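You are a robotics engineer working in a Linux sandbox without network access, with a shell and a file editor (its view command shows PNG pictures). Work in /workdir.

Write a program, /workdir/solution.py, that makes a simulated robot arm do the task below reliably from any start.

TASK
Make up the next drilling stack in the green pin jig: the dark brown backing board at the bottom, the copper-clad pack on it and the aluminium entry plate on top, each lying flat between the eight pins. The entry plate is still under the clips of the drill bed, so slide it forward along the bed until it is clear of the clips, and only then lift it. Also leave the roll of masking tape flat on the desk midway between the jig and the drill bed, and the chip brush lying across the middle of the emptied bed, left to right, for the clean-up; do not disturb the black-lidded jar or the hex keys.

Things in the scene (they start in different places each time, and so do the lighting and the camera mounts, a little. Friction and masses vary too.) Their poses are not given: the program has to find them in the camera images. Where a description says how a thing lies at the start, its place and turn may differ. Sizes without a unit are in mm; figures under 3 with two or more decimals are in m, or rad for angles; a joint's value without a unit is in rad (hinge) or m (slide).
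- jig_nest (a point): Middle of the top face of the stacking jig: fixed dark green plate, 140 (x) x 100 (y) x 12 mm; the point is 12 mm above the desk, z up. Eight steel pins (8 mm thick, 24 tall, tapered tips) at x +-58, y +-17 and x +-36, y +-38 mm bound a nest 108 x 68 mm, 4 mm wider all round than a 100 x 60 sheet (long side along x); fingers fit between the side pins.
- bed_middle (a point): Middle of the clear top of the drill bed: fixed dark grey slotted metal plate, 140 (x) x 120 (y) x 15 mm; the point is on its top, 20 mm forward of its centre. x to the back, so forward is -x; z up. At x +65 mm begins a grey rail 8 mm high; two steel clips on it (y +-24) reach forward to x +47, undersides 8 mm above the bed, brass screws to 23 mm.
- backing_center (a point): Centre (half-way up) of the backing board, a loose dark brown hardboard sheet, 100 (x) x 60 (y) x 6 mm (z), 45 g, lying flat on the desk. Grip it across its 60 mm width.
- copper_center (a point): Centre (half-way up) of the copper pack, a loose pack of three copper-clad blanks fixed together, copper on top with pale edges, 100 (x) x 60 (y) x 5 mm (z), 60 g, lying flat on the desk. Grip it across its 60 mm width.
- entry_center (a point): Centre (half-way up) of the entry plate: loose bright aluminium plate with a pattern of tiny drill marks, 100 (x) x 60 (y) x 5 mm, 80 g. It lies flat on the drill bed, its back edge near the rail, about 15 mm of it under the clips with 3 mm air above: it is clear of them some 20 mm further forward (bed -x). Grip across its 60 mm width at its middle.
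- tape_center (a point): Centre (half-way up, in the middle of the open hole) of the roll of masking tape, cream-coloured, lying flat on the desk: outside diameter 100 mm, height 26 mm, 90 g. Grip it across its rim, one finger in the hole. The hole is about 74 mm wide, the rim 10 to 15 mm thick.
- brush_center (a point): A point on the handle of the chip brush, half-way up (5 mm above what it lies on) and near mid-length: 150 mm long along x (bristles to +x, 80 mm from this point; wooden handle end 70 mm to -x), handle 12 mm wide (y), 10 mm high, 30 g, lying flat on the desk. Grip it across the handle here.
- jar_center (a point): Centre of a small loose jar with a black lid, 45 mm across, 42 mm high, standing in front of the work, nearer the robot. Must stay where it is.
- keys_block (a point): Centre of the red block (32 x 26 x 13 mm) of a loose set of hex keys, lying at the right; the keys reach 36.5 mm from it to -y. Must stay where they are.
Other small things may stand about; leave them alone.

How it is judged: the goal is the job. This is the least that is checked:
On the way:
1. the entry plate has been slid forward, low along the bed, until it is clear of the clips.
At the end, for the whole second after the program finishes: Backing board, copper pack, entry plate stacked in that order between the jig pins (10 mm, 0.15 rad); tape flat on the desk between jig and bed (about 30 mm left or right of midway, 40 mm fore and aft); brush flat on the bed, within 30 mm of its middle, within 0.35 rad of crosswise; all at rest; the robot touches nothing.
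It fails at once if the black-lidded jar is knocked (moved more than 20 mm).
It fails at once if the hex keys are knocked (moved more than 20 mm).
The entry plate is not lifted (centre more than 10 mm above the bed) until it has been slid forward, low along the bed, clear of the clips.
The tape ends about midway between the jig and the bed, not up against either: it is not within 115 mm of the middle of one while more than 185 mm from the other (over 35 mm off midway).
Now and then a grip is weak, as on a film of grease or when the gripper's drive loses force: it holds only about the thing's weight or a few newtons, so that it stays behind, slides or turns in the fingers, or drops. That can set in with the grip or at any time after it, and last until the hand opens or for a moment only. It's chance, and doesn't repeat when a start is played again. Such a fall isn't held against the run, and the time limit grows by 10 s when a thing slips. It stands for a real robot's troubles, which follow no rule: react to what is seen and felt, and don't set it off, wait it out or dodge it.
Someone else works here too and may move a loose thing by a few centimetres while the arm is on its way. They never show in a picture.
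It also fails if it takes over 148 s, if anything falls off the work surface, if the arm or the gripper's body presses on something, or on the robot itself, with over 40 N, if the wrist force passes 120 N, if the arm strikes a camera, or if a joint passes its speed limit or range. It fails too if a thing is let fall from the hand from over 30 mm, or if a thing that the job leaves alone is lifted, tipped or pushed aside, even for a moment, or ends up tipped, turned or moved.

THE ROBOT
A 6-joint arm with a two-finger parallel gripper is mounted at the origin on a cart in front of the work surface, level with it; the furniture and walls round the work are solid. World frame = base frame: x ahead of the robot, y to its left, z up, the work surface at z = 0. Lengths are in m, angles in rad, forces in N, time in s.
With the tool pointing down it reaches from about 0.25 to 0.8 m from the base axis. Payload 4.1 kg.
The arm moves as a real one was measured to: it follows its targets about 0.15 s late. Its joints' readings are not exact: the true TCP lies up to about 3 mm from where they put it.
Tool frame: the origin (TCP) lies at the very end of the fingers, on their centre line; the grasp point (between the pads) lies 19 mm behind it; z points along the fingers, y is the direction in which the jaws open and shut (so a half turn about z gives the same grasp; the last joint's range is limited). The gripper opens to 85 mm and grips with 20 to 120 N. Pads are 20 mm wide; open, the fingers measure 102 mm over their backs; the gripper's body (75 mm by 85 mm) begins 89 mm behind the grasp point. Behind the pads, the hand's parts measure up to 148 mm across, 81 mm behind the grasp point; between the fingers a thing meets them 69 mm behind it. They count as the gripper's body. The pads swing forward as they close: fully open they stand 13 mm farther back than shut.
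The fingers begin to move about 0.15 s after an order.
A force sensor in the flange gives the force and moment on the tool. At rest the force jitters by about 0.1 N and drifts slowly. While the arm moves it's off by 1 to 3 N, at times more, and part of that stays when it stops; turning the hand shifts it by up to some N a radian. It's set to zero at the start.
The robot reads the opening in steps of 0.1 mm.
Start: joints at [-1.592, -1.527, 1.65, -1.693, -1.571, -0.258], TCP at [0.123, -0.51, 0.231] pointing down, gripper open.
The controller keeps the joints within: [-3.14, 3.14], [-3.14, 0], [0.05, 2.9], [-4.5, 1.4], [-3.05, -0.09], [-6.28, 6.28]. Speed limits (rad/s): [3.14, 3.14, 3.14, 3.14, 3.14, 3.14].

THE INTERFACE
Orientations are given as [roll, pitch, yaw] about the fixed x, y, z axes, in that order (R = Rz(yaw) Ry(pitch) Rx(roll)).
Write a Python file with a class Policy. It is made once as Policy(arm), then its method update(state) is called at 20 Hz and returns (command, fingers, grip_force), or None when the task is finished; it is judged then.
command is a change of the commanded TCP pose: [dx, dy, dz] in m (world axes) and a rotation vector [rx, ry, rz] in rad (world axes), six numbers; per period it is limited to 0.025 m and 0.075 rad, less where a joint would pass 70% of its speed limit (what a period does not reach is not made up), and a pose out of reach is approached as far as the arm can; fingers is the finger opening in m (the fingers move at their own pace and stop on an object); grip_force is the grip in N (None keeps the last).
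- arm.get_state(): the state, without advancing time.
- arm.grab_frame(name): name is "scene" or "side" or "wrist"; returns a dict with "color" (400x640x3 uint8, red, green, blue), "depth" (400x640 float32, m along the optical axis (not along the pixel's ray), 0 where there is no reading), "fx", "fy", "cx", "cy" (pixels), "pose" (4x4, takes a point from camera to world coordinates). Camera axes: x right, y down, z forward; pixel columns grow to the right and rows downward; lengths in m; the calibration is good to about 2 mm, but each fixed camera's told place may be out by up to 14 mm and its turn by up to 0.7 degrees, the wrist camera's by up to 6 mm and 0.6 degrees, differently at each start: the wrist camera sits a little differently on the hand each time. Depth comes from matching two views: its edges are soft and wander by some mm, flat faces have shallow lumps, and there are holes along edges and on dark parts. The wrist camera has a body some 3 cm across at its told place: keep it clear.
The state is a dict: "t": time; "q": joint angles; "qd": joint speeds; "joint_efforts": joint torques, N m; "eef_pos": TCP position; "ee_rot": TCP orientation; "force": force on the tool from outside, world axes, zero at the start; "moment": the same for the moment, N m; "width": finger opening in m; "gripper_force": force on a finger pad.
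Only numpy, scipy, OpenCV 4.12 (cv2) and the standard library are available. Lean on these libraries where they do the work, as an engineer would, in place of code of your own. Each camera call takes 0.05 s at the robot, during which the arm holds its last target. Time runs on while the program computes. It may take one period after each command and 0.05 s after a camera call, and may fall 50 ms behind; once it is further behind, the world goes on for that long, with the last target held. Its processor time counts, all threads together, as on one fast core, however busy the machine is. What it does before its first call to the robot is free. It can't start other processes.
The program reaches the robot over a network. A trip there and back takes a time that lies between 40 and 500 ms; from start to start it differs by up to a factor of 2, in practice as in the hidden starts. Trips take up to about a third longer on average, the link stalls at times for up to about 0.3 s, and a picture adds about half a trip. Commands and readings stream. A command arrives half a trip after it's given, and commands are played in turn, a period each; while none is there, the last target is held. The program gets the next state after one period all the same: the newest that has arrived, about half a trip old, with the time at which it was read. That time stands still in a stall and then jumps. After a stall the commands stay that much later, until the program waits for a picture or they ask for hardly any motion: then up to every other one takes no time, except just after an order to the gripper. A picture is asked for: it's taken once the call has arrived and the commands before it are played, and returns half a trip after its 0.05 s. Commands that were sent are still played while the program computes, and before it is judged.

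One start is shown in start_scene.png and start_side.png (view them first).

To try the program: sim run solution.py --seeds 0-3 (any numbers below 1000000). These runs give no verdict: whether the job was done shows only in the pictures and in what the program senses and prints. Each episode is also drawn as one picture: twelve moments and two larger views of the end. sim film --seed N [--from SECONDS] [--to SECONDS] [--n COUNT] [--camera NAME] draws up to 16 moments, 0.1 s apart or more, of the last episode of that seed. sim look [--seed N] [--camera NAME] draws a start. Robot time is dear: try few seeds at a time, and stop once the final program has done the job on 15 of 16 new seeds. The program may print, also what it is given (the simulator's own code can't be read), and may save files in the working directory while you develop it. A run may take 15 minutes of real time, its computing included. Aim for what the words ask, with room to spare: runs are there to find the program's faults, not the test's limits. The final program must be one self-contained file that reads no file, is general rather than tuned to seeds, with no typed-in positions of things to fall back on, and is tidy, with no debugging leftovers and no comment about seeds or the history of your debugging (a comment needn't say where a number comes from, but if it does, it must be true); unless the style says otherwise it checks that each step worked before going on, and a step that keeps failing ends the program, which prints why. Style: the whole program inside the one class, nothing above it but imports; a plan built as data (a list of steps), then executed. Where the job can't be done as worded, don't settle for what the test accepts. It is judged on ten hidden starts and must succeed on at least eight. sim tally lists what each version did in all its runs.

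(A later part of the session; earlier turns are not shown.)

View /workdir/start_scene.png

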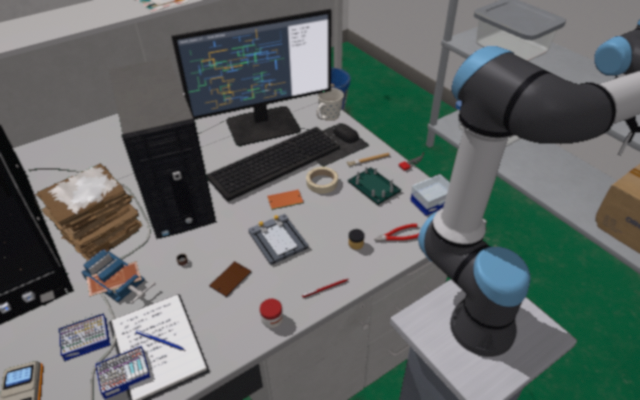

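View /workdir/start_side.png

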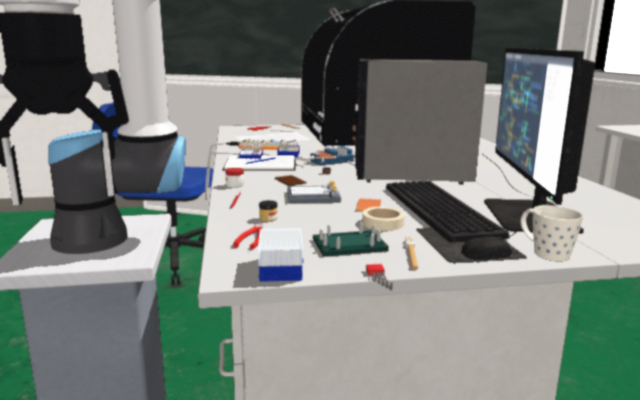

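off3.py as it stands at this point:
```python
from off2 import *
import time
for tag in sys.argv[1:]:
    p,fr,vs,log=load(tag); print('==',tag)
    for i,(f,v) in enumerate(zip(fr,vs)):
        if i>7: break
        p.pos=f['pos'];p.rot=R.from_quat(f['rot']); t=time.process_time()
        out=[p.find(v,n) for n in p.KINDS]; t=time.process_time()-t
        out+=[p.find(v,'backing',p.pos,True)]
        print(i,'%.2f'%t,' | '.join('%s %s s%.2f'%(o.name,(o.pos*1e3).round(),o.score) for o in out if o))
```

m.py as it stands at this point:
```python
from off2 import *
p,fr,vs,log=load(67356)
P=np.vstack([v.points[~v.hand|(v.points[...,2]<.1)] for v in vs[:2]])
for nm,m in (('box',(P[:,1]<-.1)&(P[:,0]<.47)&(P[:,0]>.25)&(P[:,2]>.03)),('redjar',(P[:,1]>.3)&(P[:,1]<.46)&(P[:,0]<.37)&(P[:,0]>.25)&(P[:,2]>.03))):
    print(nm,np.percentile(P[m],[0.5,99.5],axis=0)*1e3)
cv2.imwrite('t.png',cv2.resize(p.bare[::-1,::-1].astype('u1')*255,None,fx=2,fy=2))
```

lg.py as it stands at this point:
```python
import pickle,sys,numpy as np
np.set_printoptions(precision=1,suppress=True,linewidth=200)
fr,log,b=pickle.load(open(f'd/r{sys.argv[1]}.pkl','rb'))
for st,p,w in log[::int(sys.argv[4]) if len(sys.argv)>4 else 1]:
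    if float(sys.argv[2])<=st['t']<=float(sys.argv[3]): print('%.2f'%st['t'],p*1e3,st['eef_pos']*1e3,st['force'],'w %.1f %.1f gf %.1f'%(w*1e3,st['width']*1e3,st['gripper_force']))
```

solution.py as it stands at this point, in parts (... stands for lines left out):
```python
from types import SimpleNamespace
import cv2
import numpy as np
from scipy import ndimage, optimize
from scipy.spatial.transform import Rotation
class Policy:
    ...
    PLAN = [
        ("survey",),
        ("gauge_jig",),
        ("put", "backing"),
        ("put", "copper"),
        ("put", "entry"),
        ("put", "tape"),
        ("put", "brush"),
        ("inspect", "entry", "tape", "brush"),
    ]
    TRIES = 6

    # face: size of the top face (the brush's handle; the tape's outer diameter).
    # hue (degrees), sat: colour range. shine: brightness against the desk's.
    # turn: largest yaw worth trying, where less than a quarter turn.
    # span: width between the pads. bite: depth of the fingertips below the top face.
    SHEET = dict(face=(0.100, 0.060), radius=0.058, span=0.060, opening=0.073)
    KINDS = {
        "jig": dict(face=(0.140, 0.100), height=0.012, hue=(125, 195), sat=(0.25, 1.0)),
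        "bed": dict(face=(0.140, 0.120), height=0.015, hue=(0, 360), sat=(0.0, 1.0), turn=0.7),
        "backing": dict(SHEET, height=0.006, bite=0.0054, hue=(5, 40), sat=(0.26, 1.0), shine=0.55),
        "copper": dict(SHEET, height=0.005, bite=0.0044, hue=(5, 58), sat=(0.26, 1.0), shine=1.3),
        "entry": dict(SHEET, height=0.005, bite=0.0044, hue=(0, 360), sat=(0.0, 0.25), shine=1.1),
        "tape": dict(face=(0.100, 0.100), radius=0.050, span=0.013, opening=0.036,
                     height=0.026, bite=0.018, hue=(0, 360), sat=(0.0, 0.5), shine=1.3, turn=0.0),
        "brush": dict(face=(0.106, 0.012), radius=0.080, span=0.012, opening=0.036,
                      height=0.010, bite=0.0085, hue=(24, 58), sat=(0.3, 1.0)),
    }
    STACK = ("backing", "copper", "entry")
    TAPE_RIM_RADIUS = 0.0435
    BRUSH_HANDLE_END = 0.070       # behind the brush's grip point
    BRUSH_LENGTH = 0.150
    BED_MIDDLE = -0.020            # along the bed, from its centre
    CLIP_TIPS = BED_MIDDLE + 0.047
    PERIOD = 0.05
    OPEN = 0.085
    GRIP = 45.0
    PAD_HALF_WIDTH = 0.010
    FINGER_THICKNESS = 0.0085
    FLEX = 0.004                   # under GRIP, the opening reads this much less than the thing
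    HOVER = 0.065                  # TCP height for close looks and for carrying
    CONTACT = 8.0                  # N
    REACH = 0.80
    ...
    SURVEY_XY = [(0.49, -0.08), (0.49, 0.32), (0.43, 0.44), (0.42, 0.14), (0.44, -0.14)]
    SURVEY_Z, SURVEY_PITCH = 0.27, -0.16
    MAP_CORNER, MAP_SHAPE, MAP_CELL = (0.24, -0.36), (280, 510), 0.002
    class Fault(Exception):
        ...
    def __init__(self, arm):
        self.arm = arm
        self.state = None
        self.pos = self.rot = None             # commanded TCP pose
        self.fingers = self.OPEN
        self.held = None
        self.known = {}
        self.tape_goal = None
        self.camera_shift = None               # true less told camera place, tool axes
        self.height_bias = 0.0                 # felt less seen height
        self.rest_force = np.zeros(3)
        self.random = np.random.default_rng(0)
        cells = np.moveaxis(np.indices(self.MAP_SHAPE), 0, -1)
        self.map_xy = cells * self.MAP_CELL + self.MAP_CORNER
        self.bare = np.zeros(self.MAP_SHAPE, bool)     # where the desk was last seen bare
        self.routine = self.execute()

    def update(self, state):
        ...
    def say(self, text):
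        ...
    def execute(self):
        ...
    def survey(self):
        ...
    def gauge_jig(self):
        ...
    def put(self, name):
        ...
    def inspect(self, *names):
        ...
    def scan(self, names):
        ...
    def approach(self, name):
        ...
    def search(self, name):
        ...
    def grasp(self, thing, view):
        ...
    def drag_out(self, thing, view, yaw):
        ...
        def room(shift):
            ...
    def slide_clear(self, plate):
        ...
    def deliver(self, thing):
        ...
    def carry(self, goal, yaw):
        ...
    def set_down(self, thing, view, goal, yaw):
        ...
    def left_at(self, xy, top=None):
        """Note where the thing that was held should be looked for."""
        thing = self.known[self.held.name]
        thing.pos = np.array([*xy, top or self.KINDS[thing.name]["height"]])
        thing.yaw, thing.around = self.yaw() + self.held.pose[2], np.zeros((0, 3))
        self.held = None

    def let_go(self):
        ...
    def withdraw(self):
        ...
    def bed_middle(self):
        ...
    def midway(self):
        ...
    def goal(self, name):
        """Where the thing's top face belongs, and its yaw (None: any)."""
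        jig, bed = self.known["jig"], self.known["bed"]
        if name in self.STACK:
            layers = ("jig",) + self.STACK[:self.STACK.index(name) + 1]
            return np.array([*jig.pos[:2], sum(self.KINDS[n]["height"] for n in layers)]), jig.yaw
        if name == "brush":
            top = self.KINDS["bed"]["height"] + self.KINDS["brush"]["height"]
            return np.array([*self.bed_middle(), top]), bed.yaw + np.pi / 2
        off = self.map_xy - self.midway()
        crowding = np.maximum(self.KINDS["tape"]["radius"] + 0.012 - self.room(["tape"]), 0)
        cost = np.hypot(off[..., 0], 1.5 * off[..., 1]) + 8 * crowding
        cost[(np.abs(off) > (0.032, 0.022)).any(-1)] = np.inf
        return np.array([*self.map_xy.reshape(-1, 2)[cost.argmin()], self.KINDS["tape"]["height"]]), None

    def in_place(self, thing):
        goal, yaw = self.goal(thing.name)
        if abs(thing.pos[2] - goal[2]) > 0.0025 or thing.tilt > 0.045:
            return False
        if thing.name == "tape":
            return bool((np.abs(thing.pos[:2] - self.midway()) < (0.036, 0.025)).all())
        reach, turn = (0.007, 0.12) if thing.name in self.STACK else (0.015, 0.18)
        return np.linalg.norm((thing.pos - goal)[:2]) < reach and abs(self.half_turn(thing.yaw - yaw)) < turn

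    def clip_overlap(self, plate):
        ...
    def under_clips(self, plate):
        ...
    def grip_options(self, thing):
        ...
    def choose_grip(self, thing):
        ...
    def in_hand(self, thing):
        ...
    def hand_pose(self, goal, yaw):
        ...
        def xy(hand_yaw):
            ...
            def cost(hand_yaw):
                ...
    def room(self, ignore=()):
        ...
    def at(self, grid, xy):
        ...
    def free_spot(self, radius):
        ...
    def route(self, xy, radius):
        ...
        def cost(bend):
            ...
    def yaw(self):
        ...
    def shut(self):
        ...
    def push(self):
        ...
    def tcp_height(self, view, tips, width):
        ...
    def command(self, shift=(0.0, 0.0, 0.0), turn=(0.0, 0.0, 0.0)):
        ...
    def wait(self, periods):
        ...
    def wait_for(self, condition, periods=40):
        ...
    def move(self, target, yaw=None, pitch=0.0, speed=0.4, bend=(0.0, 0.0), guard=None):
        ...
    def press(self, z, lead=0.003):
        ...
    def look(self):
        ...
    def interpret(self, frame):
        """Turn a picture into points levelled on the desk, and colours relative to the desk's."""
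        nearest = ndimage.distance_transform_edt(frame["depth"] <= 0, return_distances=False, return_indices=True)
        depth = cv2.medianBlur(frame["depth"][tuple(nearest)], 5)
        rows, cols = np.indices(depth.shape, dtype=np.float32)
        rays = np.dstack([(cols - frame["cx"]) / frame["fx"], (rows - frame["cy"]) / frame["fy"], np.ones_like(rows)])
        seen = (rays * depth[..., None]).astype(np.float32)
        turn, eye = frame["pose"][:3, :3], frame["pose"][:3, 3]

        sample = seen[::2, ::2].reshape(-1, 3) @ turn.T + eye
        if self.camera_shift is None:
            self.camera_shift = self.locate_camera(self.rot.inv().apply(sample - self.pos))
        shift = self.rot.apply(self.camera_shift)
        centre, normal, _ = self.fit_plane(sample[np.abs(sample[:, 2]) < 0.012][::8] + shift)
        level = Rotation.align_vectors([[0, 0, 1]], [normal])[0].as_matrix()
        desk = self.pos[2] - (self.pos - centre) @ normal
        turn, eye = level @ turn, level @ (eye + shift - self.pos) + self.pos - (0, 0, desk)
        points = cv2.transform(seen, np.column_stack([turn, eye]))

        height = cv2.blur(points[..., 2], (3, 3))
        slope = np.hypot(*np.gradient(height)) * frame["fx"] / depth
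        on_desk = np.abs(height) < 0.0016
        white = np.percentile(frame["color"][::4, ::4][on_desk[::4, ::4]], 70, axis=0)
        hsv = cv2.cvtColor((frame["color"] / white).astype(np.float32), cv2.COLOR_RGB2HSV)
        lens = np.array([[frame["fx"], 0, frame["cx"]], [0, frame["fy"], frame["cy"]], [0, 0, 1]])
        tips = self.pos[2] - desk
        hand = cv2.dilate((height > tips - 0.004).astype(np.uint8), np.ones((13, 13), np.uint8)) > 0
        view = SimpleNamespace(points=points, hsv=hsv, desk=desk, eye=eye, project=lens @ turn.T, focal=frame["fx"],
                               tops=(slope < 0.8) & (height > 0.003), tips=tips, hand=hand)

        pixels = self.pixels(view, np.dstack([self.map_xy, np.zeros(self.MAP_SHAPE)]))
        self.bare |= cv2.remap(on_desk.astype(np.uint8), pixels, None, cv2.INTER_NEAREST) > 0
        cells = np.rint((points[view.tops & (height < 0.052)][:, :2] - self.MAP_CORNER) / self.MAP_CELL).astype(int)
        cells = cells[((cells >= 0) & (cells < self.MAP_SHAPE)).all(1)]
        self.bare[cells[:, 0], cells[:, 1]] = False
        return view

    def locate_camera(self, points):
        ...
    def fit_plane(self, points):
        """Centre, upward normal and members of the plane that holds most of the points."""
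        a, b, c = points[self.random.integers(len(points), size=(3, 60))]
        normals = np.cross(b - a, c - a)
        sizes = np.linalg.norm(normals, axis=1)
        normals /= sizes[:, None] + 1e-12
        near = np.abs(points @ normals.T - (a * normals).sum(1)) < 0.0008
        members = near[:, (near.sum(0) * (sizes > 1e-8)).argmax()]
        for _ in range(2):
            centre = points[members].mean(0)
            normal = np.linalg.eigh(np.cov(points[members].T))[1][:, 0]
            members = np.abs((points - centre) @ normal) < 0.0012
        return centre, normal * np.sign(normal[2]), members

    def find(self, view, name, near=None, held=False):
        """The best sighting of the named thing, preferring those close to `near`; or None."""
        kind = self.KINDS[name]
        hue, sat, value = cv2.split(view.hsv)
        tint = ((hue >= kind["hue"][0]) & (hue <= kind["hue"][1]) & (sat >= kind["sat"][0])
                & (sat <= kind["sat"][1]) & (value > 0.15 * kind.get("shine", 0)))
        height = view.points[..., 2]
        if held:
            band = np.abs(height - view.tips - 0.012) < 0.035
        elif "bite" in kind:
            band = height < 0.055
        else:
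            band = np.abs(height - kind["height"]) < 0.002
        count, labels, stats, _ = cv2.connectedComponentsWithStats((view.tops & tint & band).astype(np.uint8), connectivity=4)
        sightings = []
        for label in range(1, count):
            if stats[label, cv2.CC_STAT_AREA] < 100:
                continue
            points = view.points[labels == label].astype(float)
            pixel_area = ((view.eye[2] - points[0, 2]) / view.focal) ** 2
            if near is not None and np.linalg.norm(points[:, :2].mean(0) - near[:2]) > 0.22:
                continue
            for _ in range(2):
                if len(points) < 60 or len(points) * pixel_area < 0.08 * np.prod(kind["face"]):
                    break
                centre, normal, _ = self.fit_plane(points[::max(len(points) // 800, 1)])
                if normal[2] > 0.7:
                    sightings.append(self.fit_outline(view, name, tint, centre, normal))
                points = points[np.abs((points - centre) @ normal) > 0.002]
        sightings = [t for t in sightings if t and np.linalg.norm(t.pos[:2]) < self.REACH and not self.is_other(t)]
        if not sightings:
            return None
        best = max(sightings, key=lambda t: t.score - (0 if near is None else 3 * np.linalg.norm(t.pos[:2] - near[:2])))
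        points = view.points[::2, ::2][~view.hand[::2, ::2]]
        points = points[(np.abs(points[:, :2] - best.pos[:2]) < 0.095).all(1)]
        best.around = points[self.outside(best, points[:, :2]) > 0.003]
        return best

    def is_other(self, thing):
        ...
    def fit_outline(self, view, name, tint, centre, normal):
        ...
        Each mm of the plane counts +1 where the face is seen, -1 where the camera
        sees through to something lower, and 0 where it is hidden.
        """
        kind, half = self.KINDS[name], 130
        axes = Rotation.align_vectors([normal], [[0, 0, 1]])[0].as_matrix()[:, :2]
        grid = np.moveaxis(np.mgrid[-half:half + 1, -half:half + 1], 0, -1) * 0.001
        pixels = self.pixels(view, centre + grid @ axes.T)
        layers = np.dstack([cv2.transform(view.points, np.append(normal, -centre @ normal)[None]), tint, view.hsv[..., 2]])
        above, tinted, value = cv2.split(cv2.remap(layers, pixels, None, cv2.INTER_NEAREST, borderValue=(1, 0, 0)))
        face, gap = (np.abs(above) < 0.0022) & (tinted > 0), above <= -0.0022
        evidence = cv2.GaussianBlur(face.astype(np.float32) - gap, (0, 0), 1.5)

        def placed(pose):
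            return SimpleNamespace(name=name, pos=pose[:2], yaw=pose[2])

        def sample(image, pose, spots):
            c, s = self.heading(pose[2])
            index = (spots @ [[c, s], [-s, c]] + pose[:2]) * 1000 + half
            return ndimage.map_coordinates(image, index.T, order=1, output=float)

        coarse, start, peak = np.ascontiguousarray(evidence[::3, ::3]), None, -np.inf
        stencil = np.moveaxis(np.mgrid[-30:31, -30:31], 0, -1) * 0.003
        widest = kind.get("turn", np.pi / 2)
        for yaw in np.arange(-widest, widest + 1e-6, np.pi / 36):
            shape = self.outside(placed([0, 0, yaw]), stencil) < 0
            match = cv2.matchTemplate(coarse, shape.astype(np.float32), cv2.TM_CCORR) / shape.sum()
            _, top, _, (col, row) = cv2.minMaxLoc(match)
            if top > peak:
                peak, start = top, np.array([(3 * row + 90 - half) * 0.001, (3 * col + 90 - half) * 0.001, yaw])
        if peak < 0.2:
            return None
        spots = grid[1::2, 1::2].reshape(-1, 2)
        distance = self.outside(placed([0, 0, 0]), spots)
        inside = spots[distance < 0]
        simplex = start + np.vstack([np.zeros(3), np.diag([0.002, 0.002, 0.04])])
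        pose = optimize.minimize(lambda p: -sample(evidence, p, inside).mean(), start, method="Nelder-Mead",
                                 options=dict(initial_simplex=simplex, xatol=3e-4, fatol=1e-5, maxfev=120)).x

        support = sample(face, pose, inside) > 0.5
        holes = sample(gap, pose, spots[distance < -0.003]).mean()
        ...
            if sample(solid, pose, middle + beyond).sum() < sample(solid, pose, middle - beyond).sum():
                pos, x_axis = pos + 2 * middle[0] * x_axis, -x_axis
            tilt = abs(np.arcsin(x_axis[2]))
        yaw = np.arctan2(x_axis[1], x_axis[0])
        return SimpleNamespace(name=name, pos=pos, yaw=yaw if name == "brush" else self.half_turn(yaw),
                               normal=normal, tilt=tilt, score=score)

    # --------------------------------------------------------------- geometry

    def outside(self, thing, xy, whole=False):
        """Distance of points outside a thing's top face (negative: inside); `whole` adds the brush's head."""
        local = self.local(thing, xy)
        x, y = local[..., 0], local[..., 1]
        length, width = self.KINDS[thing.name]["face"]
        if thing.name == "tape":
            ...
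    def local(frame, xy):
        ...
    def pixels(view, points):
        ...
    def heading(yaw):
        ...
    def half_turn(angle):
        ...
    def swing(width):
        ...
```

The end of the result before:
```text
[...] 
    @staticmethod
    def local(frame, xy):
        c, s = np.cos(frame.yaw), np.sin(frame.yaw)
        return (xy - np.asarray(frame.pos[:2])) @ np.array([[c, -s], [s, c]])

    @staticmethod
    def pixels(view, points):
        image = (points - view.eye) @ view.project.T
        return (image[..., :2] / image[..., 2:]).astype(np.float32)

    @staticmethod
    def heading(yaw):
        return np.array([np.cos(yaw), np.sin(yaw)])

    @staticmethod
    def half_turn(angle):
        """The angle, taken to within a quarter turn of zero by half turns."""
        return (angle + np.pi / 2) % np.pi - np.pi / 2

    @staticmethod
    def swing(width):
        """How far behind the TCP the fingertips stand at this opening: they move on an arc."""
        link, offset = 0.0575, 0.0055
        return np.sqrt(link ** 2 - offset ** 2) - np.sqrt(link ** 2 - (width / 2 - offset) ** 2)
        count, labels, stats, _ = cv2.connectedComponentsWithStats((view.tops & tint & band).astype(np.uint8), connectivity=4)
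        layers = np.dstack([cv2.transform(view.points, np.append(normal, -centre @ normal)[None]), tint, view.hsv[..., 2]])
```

```bash
cd /workdir; cat > ed.py <<'E'
s=open('solution.py').read()
def rep(a,b):
    global s
    assert s.count(a)==1,(s.count(a),a)
    s=s.replace(a,b)
rep("        self.tape_goal = None\n","")
rep("        self.held = None\n        self.known = {}\n","        self.held = None                       # name and in-hand pose of what is gripped\n        self.known = {}                        # latest sighting of each thing\n")
rep('''            return bool((np.abs(thing.pos[:2] - self.midway()) < (0.036, 0.025)).all())
''','''            off, unavoidable = thing.pos[:2] - self.midway(), goal[:2] - self.midway()
            return (np.abs(off) < (0.036, 0.025)).all() and np.linalg.norm(off) < np.linalg.norm(unavoidable) + 0.010
''')
rep('''        off = self.map_xy - self.midway()
''','''        # The tape goes as near midway as it can while keeping clear of its neighbours.
        off = self.map_xy - self.midway()
''')
rep("centre, normal, _ = self.fit_plane(sample","centre, normal = self.fit_plane(sample")
rep("centre, normal, _ = self.fit_plane(points","centre, normal = self.fit_plane(points")
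rep("Centre, upward normal and members of the plane","Centre and upward normal of the plane")
rep("np.sign(normal[2]), members","np.sign(normal[2])")
rep('''        count, labels, stats, _ = cv2.connectedComponentsWithStats((view.tops & tint & band).astype(np.uint8), connectivity=4)
''','''        patches = (view.tops & tint & band).astype(np.uint8)
        count, labels, stats, _ = cv2.connectedComponentsWithStats(patches, connectivity=4)
''')
rep('''        layers = np.dstack([cv2.transform(view.points, np.append(normal, -centre @ normal)[None]), tint, view.hsv[..., 2]])
''','''        off_plane = cv2.transform(view.points, np.append(normal, -centre @ normal)[None])
        layers = np.dstack([off_plane, tint, view.hsv[..., 2]])
''')
rep('''        coarse, start, peak = np.ascontiguousarray(evidence[::3, ::3]), None, -np.inf
        stencil = np.moveaxis(np.mgrid[-30:31, -30:31], 0, -1) * 0.003
        widest = kind.get("turn", np.pi / 2)
        for yaw in np.arange(-widest, widest + 1e-6, np.pi / 36):
            shape = self.outside(placed([0, 0, yaw]), stencil) < 0
            match = cv2.matchTemplate(coarse, shape.astype(np.float32), cv2.TM_CCORR) / shape.sum()
            _, top, _, (col, row) = cv2.minMaxLoc(match)
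            if top > peak:
                peak, start = top, np.array([(3 * row + 90 - half) * 0.001, (3 * col + 90 - half) * 0.001, yaw])
        if peak < 0.2:
            return None
        spots = grid[1::2, 1::2].reshape(-1, 2)
        distance = self.outside(placed([0, 0, 0]), spots)
''','''        start = self.rough_pose(name, evidence[::3, ::3], grid[::3, ::3])
        if start is None:
            return None
        spots = grid[1::2, 1::2].reshape(-1, 2)
        distance = self.outside(SimpleNamespace(name=name, pos=(0, 0), yaw=0), spots)
''')
rep('''        def placed(pose):
            return SimpleNamespace(name=name, pos=pose[:2], yaw=pose[2])

''','')
rep('''    # --------------------------------------------------------------- geometry
''','''    def rough_pose(self, name, evidence, grid):
        """Best x, y and yaw of the outline on a coarse grid of evidence; None if all are poor."""
        half = 30
        stencil = np.moveaxis(np.mgrid[-half:half + 1, -half:half + 1], 0, -1) * (grid[1, 1] - grid[0, 0])
        widest = self.KINDS[name].get("turn", np.pi / 2)
        pose, peak = None, 0.2
        for yaw in np.arange(-widest, widest + 1e-6, np.pi / 36):
            shape = self.outside(SimpleNamespace(name=name, pos=(0, 0), yaw=yaw), stencil) < 0
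            match = cv2.matchTemplate(evidence.copy(), shape.astype(np.float32), cv2.TM_CCORR) / shape.sum()
            _, top, _, (col, row) = cv2.minMaxLoc(match)
            if top > peak:
                pose, peak = np.append(grid[row + half, col + half], yaw), top
        return pose

    # --------------------------------------------------------------- geometry
''')
rep('''    # face: size of the top face (the brush's handle; the tape's outer diameter).
''','''    # face: size of the top face (the brush's handle; the tape's outer diameter).
    # radius: how far the thing reaches from its middle. opening: of the fingers before the grip.
''')
open('solution.py','w').write(s)
E
python3 ed.py; awk 'length>120' solution.py; OMP_NUM_THREADS=1 python3 off3.py 52153 | head -5; sim run solution.py --seeds 100-107
```

```text
== 52153
0 0.43 jig [548. 288.  12.] s0.68 | bed [523. -51.  15.] s0.40 | backing [ 645. -178.    6.] s0.95 | entry [514. -43.  20.] s0.87 | tape [665. -45.  26.] s0.74 | brush [669. 226.  10.] s0.84
1 0.53 jig [552. 288.  12.] s0.88 | copper [509. 462.   5.] s0.93 | entry [519. -42.  20.] s0.83 | tape [670. -44.  26.] s0.46 | brush [674. 228.  10.] s0.82
2 0.22 jig [552. 288.  12.] s0.89 | copper [508. 462.   5.] s0.95 | brush [674. 227.  10.] s0.93
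3 0.23 backing [ 642. -181.    6.] s0.94 | tape [662. -48.  26.] s0.63
seed 100: ran (71.72 s, 2.56 s of it while the program computed)
  peaks (forces smoothed over 0.04 s; joint_speed as a share of its limit): {'wrist_N': 32.93, 'joint_speed': 0.52}
  printed:
    [  4.6 s] survey: done
    [  9.3 s] gauge_jig: done
    [ 21.6 s] put backing: done
    [ 32.3 s] put copper: done
    [ 43.7 s] put entry: done
    [ 56.9 s] put tape: done
    [ 67.6 s] put brush: done
    [ 70.1 s] inspect entry tape brush: done
seed 101: ran (74.36 s, 2.91 s of it while the program computed)
  peaks (forces smoothed over 0.04 s; joint_speed as a share of its limit): {'wrist_N': 29.79, 'joint_speed': 0.55}
  printed:
    [  4.4 s] survey: done
    [  9.3 s] gauge_jig: done
    [ 20.2 s] put backing: done
    [ 31.8 s] put copper: done
    [ 37.2 s] put entry: it slipped from the fingers
    [ 45.2 s] put entry: done
    [ 58.5 s] put tape: done
    [ 70.4 s] put brush: done
    [ 72.8 s] inspect entry tape brush: done
seed 102: ran (70.87 s, 2.77 s of it while the program computed)
  peaks (forces smoothed over 0.04 s; joint_speed as a share of its limit): {'wrist_N': 30.3, 'joint_speed': 0.49}; upsets: ['backing_board was moved 26 mm at 5.9 s']
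  printed:
    [  4.5 s] survey: done
    [  8.7 s] gauge_jig: done
    [ 20.1 s] put backing: done
    [ 30.6 s] put copper: done
    [ 42.0 s] put entry: done
    [ 56.1 s] put tape: done
    [ 66.8 s] put brush: done
    [ 69.3 s] inspect entry tape brush: done
seed 103: ran (76.13 s, 2.76 s of it while the program computed)
  peaks (forces smoothed over 0.04 s; joint_speed as a share of its limit): {'wrist_N': 31.88, 'joint_speed': 0.55}; upsets: ['backing_board was moved 18 mm at 10.3 s']
  printed:
    [  4.4 s] survey: done
    [  9.0 s] gauge_jig: done
    [ 21.4 s] put backing: done
    [ 26.6 s] put copper: it slipped from the fingers
    [ 35.2 s] put copper: done
    [ 46.4 s] put entry: done
    [ 59.7 s] put tape: done
    [ 72.1 s] put brush: done
    [ 74.5 s] inspect entry tape brush: done
seed 104: ran (75.38 s, 2.69 s of it while the program computed)
  peaks (forces smoothed over 0.04 s; joint_speed as a share of its limit): {'wrist_N': 39.77, 'joint_speed': 0.5}
  printed:
    [  4.5 s] survey: done
    [ 10.4 s] gauge_jig: done
    [ 21.7 s] put backing: done
    [ 32.9 s] put copper: done
    [ 44.6 s] put entry: done
    [ 58.3 s] put tape: done
    [ 71.3 s] put brush: done
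    [ 73.8 s] inspect entry tape brush: done
seed 105: ran (72.97 s, 2.96 s of it while the program computed)
  peaks (forces smoothed over 0.04 s; joint_speed as a share of its limit): {'wrist_N': 40.65, 'joint_speed': 0.5}; upsets: ['backing_board was moved 29 mm at 6.3 s']
  printed:
    [  4.5 s] survey: done
    [  9.8 s] gauge_jig: done
    [ 21.9 s] put backing: done
    [ 33.2 s] put copper: done
    [ 43.8 s] put entry: done
    [ 55.0 s] put tape: done
    [ 59.7 s] put brush: it slipped from the fingers
    [ 68.5 s] put brush: done
    [ 71.4 s] inspect entry tape brush: done
seed 106: ran (70.71 s, 2.59 s of it while the program computed)
  peaks (forces smoothed over 0.04 s; joint_speed as a share of its limit): {'wrist_N': 24.62, 'joint_speed': 0.57}
  printed:
    [  4.7 s] survey: done
    [  9.4 s] gauge_jig: done
    [ 21.1 s] put backing: done
    [ 32.9 s] put copper: done
    [ 44.2 s] put entry: done
    [ 55.3 s] put tape: done
    [ 66.6 s] put brush: done
    [ 69.1 s] inspect entry tape brush: done
seed 107: ran (68.66 s, 2.85 s of it while the program computed)
  peaks (forces smoothed over 0.04 s; joint_speed as a share of its limit): {'wrist_N': 33.89, 'joint_speed': 0.48}
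  printed:
    [  5.1 s] survey: done
    [ 10.2 s] gauge_jig: done
    [ 20.0 s] put backing: done
    [ 29.8 s] put copper: done
    [ 41.0 s] put entry: done
    [ 53.9 s] put tape: done
    [ 64.7 s] put brush: done
    [ 67.1 s] inspect entry tape brush: done
seed 100 drawn, picture: /workdir/pics/film_30_100.png
seed 101 drawn, picture: /workdir/pics/film_30_101.png
seed 102 drawn, picture: /workdir/pics/film_30_102.png
seed 103 drawn, picture: /workdir/pics/film_30_103.png
seed 104 drawn, picture: /workdir/pics/film_30_104.png
seed 105 drawn, picture: /workdir/pics/film_30_105.png
seed 106 drawn, picture: /workdir/pics/film_30_106.png
seed 107 drawn, picture: /workdir/pics/film_30_107.png
8 run
```

```bash
cd /workdir; cat > m.py <<'E'
import cv2,numpy as np,glob,sys
t=[]
for s in range(int(sys.argv[1]),int(sys.argv[1])+8):
    im=cv2.imread(sorted(glob.glob(f'pics/film_*_{s}.png'))[-1]); w=im[675:,:600][60:400].copy()
    a=cv2.resize(im[70:185,80:240],(236,170)); b=cv2.resize(im[450+70:450+185,900+80:900+240],(236,170))
    cv2.putText(w,str(s),(5,25),0,.8,(0,0,255),2); t.append(np.hstack([w,np.vstack([a,b])]))
cv2.imwrite(sys.argv[2],np.vstack([np.hstack(t[i:i+2]) for i in range(0,8,2)]))
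E
python3 m.py 100 t.png; sim run solution.py --seeds 108-115 | grep -v ": done"; python3 m.py 108 t2.png
```

View /workdir/t.png

View /workdir/t2.png

```text
seed 108: ran (70.08 s, 2.82 s of it while the program computed)
  peaks (forces smoothed over 0.04 s; joint_speed as a share of its limit): {'wrist_N': 37.6, 'joint_speed': 0.49}; upsets: ['backing_board was moved 27 mm at 6.3 s']
  printed:
seed 109: ran (81.57 s, 2.83 s of it while the program computed)
  peaks (forces smoothed over 0.04 s; joint_speed as a share of its limit): {'wrist_N': 35.7, 'joint_speed': 0.48}
  printed:
    [ 26.0 s] put copper: it slipped from the fingers
    [ 53.2 s] put tape: it slipped from the fingers
seed 110: ran (72.44 s, 2.77 s of it while the program computed)
  peaks (forces smoothed over 0.04 s; joint_speed as a share of its limit): {'wrist_N': 27.38, 'joint_speed': 0.52}
  printed:
seed 111: ran (68.64 s, 2.75 s of it while the program computed)
  peaks (forces smoothed over 0.04 s; joint_speed as a share of its limit): {'wrist_N': 38.71, 'joint_speed': 0.62}
  printed:
    [ 14.3 s] put backing: it slipped from the fingers
    [ 31.7 s] put copper: it slipped from the fingers
seed 112: ran (67.96 s, 2.74 s of it while the program computed)
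  peaks (forces smoothed over 0.04 s; joint_speed as a share of its limit): {'wrist_N': 30.69, 'joint_speed': 0.46}
  printed:
seed 113: ran (72.37 s, 2.74 s of it while the program computed)
  peaks (forces smoothed over 0.04 s; joint_speed as a share of its limit): {'wrist_N': 36.2, 'joint_speed': 0.55}
  printed:
    [ 25.0 s] put copper: it slipped from the fingers
seed 114: ran (72.78 s, 2.88 s of it while the program computed)
  peaks (forces smoothed over 0.04 s; joint_speed as a share of its limit): {'wrist_N': 41.35, 'joint_speed': 0.54}
  printed:
    [ 24.4 s] put copper: it slipped from the fingers
seed 115: ran (67.61 s, 2.77 s of it while the program computed)
  peaks (forces smoothed over 0.04 s; joint_speed as a share of its limit): {'wrist_N': 29.29, 'joint_speed': 0.55}
  printed:
seed 108 drawn, picture: /workdir/pics/film_38_108.png
seed 109 drawn, picture: /workdir/pics/film_38_109.png
seed 110 drawn, picture: /workdir/pics/film_38_110.png
seed 111 drawn, picture: /workdir/pics/film_38_111.png
seed 112 drawn, picture: /workdir/pics/film_38_112.png
seed 113 drawn, picture: /workdir/pics/film_38_113.png
seed 114 drawn, picture: /workdir/pics/film_38_114.png
seed 115 drawn, picture: /workdir/pics/film_38_115.png
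8 run
```

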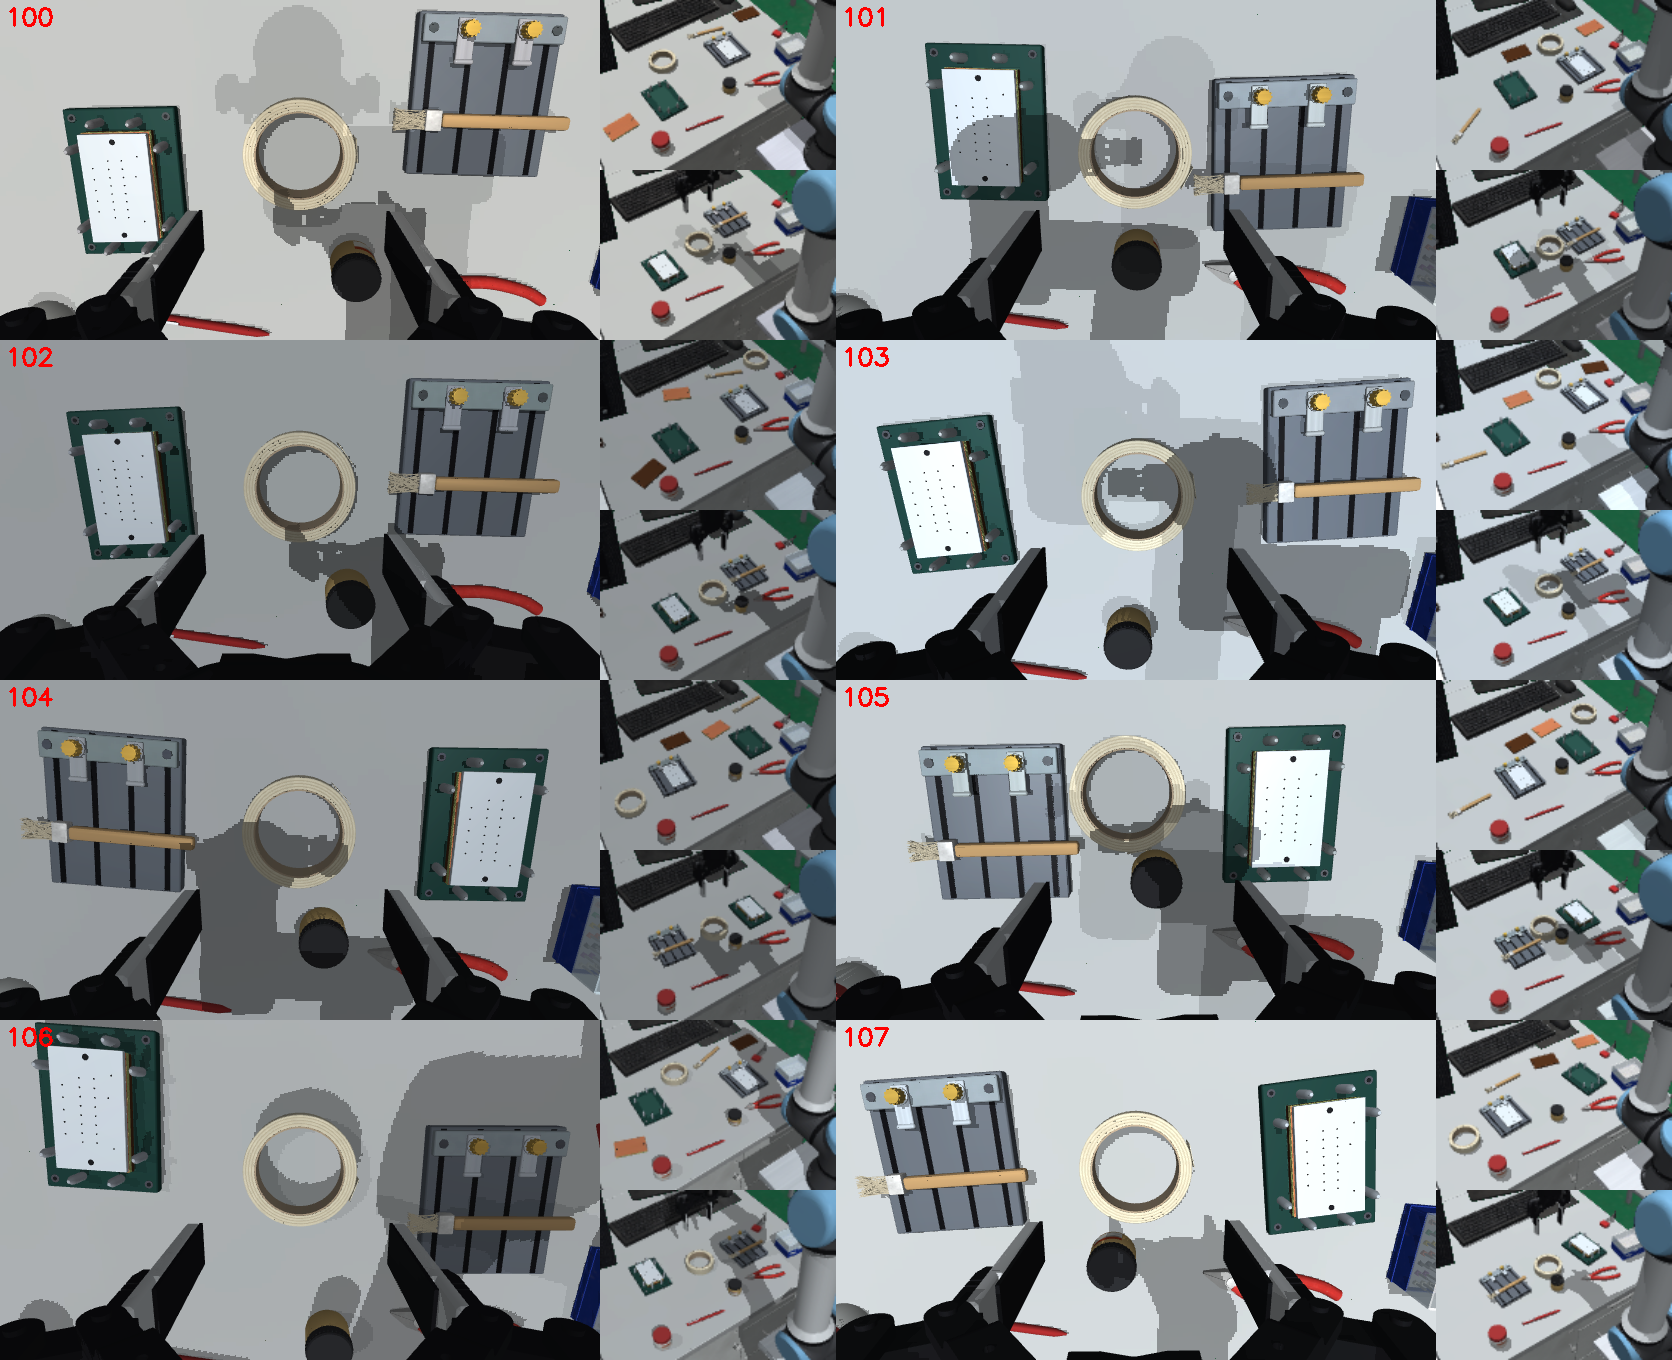

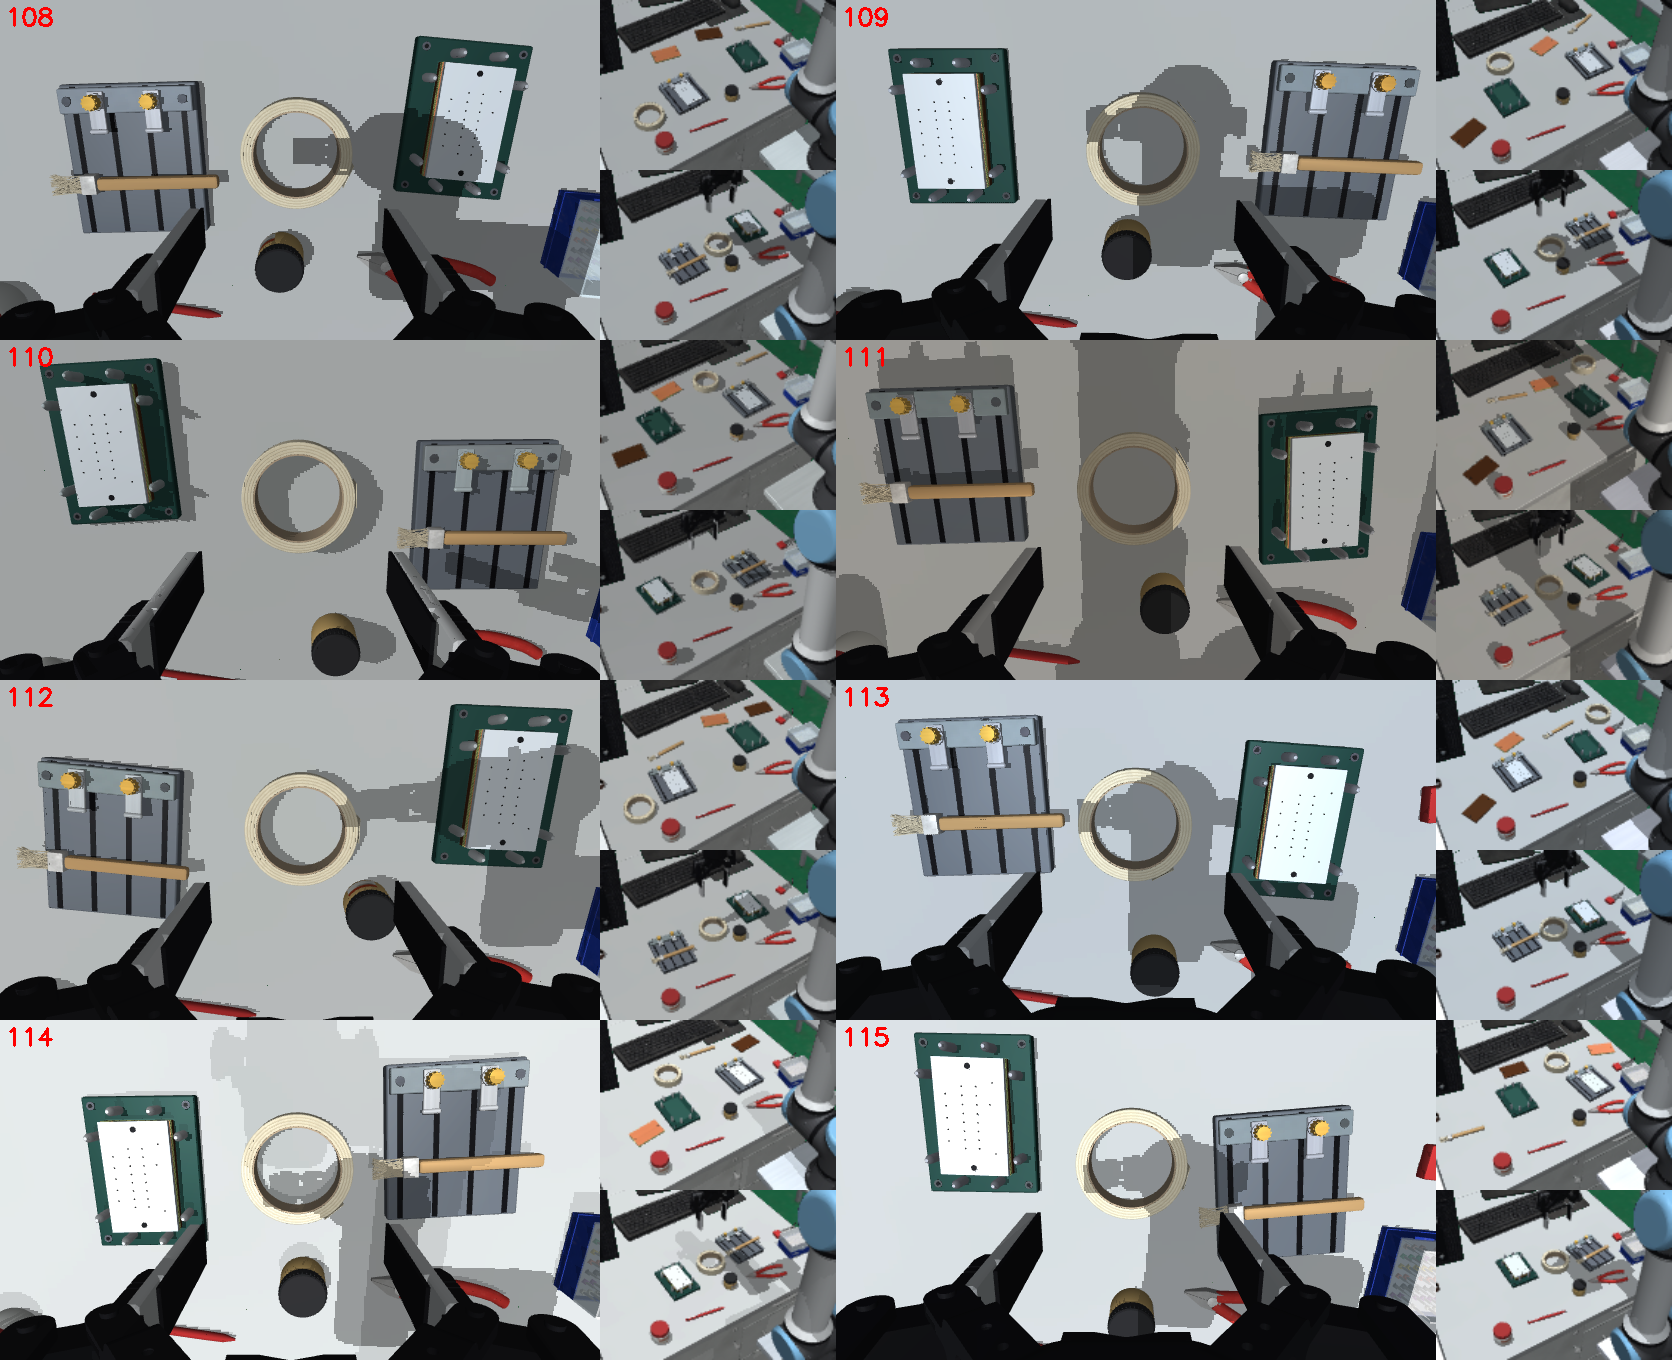

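```bash
cd /workdir; sim film --seed 105 --from 48.5 --to 55.5 --n 12 --camera wrist; for a in "8103 24.9 25.6" "98822 25.3 26.0" "24640 38.5 39.3"; do python3 lg.py $a | awk '{print $1,$(NF-2),$NF}' | tr '\n' ';'; echo; done; sim tally
```

```text
picture: /workdir/pics/part_1_105.png
24.93 58.6 17.8;24.98 55.9 48.5;25.02 55.9 48.5;25.07 55.9 48.5;25.12 55.9 48.5;25.18 55.9 48.5;25.23 55.9 48.4;25.27 55.9 47.9;25.32 55.9 47.7;25.38 55.9 47.7;25.42 58.6 18.1;25.48 58.3 0.0;25.52 48.9 0.0;25.56 48.1 0.0;
25.30 55.9 47.6;25.35 55.9 47.7;25.40 55.9 47.7;25.45 55.9 47.7;25.50 55.9 47.7;25.55 55.9 47.7;25.61 55.9 47.7;25.66 57.2 33.0;25.70 59.5 6.3;25.75 59.3 5.8;25.80 50.6 0.0;25.85 48.1 0.0;25.89 47.9 0.0;25.96 47.9 0.0;
38.51 59.7 3.0;38.90 59.7 3.0;38.94 59.7 3.0;39.00 59.7 3.0;39.05 59.7 2.8;39.10 59.6 2.5;39.15 51.2 0.0;39.20 48.1 0.0;39.25 47.9 0.0;39.30 47.9 0.0;
version 1, probe.py: 2 runs, on seeds 0-1; peak wrist force 0 N, highest fall 0 mm, largest shift of a thing to be left alone 0 mm
version 2, probe.py: 3 runs, on seeds 0-2; peak wrist force 59 N, highest fall 0 mm, largest shift of a thing to be left alone 0 mm
version 3, dev.py: 2 runs, on seeds 0-1; peak wrist force 41 N, highest fall 1 mm, largest shift of a thing to be left alone 0 mm
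version 4, dev.py: 6 runs, on seeds 2-7; peak wrist force 42 N, highest fall 46 mm, largest shift of a thing to be left alone 0 mm
version 5, devi.py: 2 runs, on seeds 3-4; peak wrist force 36 N, highest fall 31 mm, largest shift of a thing to be left alone 0 mm
version 6, devi.py: 4 runs, on seeds 8-11; peak wrist force 37 N, highest fall 31 mm, largest shift of a thing to be left alone 0 mm
version 7, devi.py: 1 runs, on seeds 9; peak wrist force 36 N, highest fall 23 mm, largest shift of a thing to be left alone 0 mm
version 8, devi.py: 2 runs, on seeds 12-13; peak wrist force 78 N, highest fall 27 mm, largest shift of a thing to be left alone 0 mm
version 9, solution.py as it stands: 16 runs, on seeds 100-115; peak wrist force 41 N, highest fall 37 mm, largest shift of a thing to be left alone 0 mm
```

View /workdir/pics/part_1_105.png

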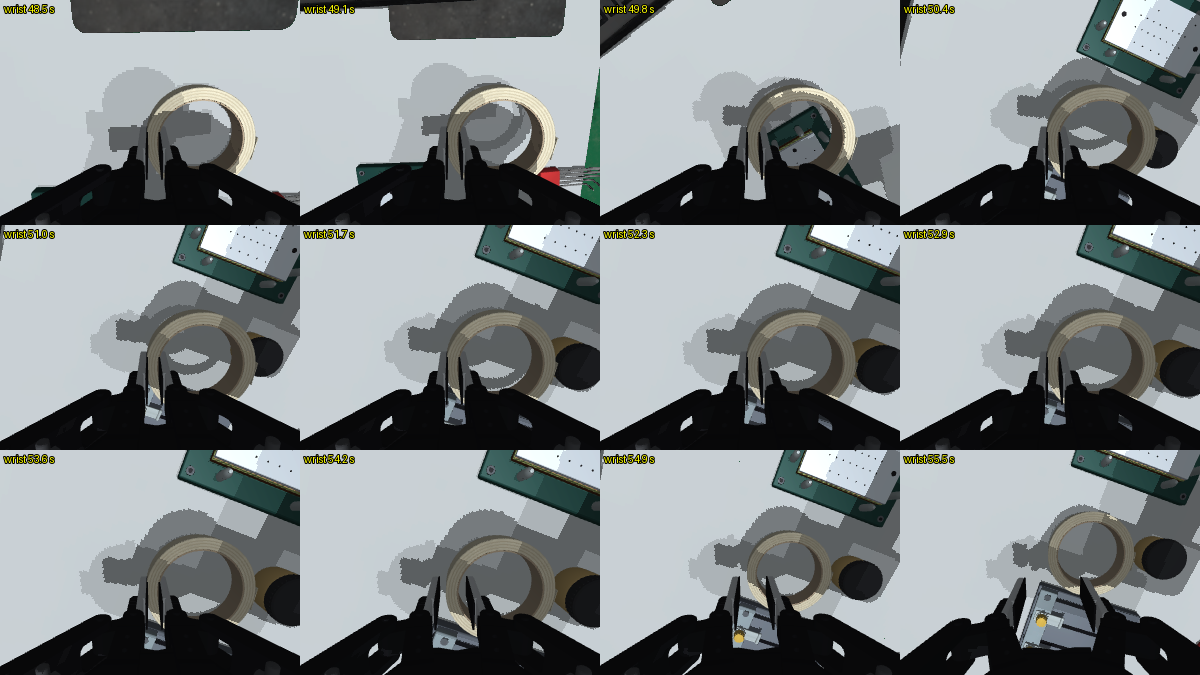

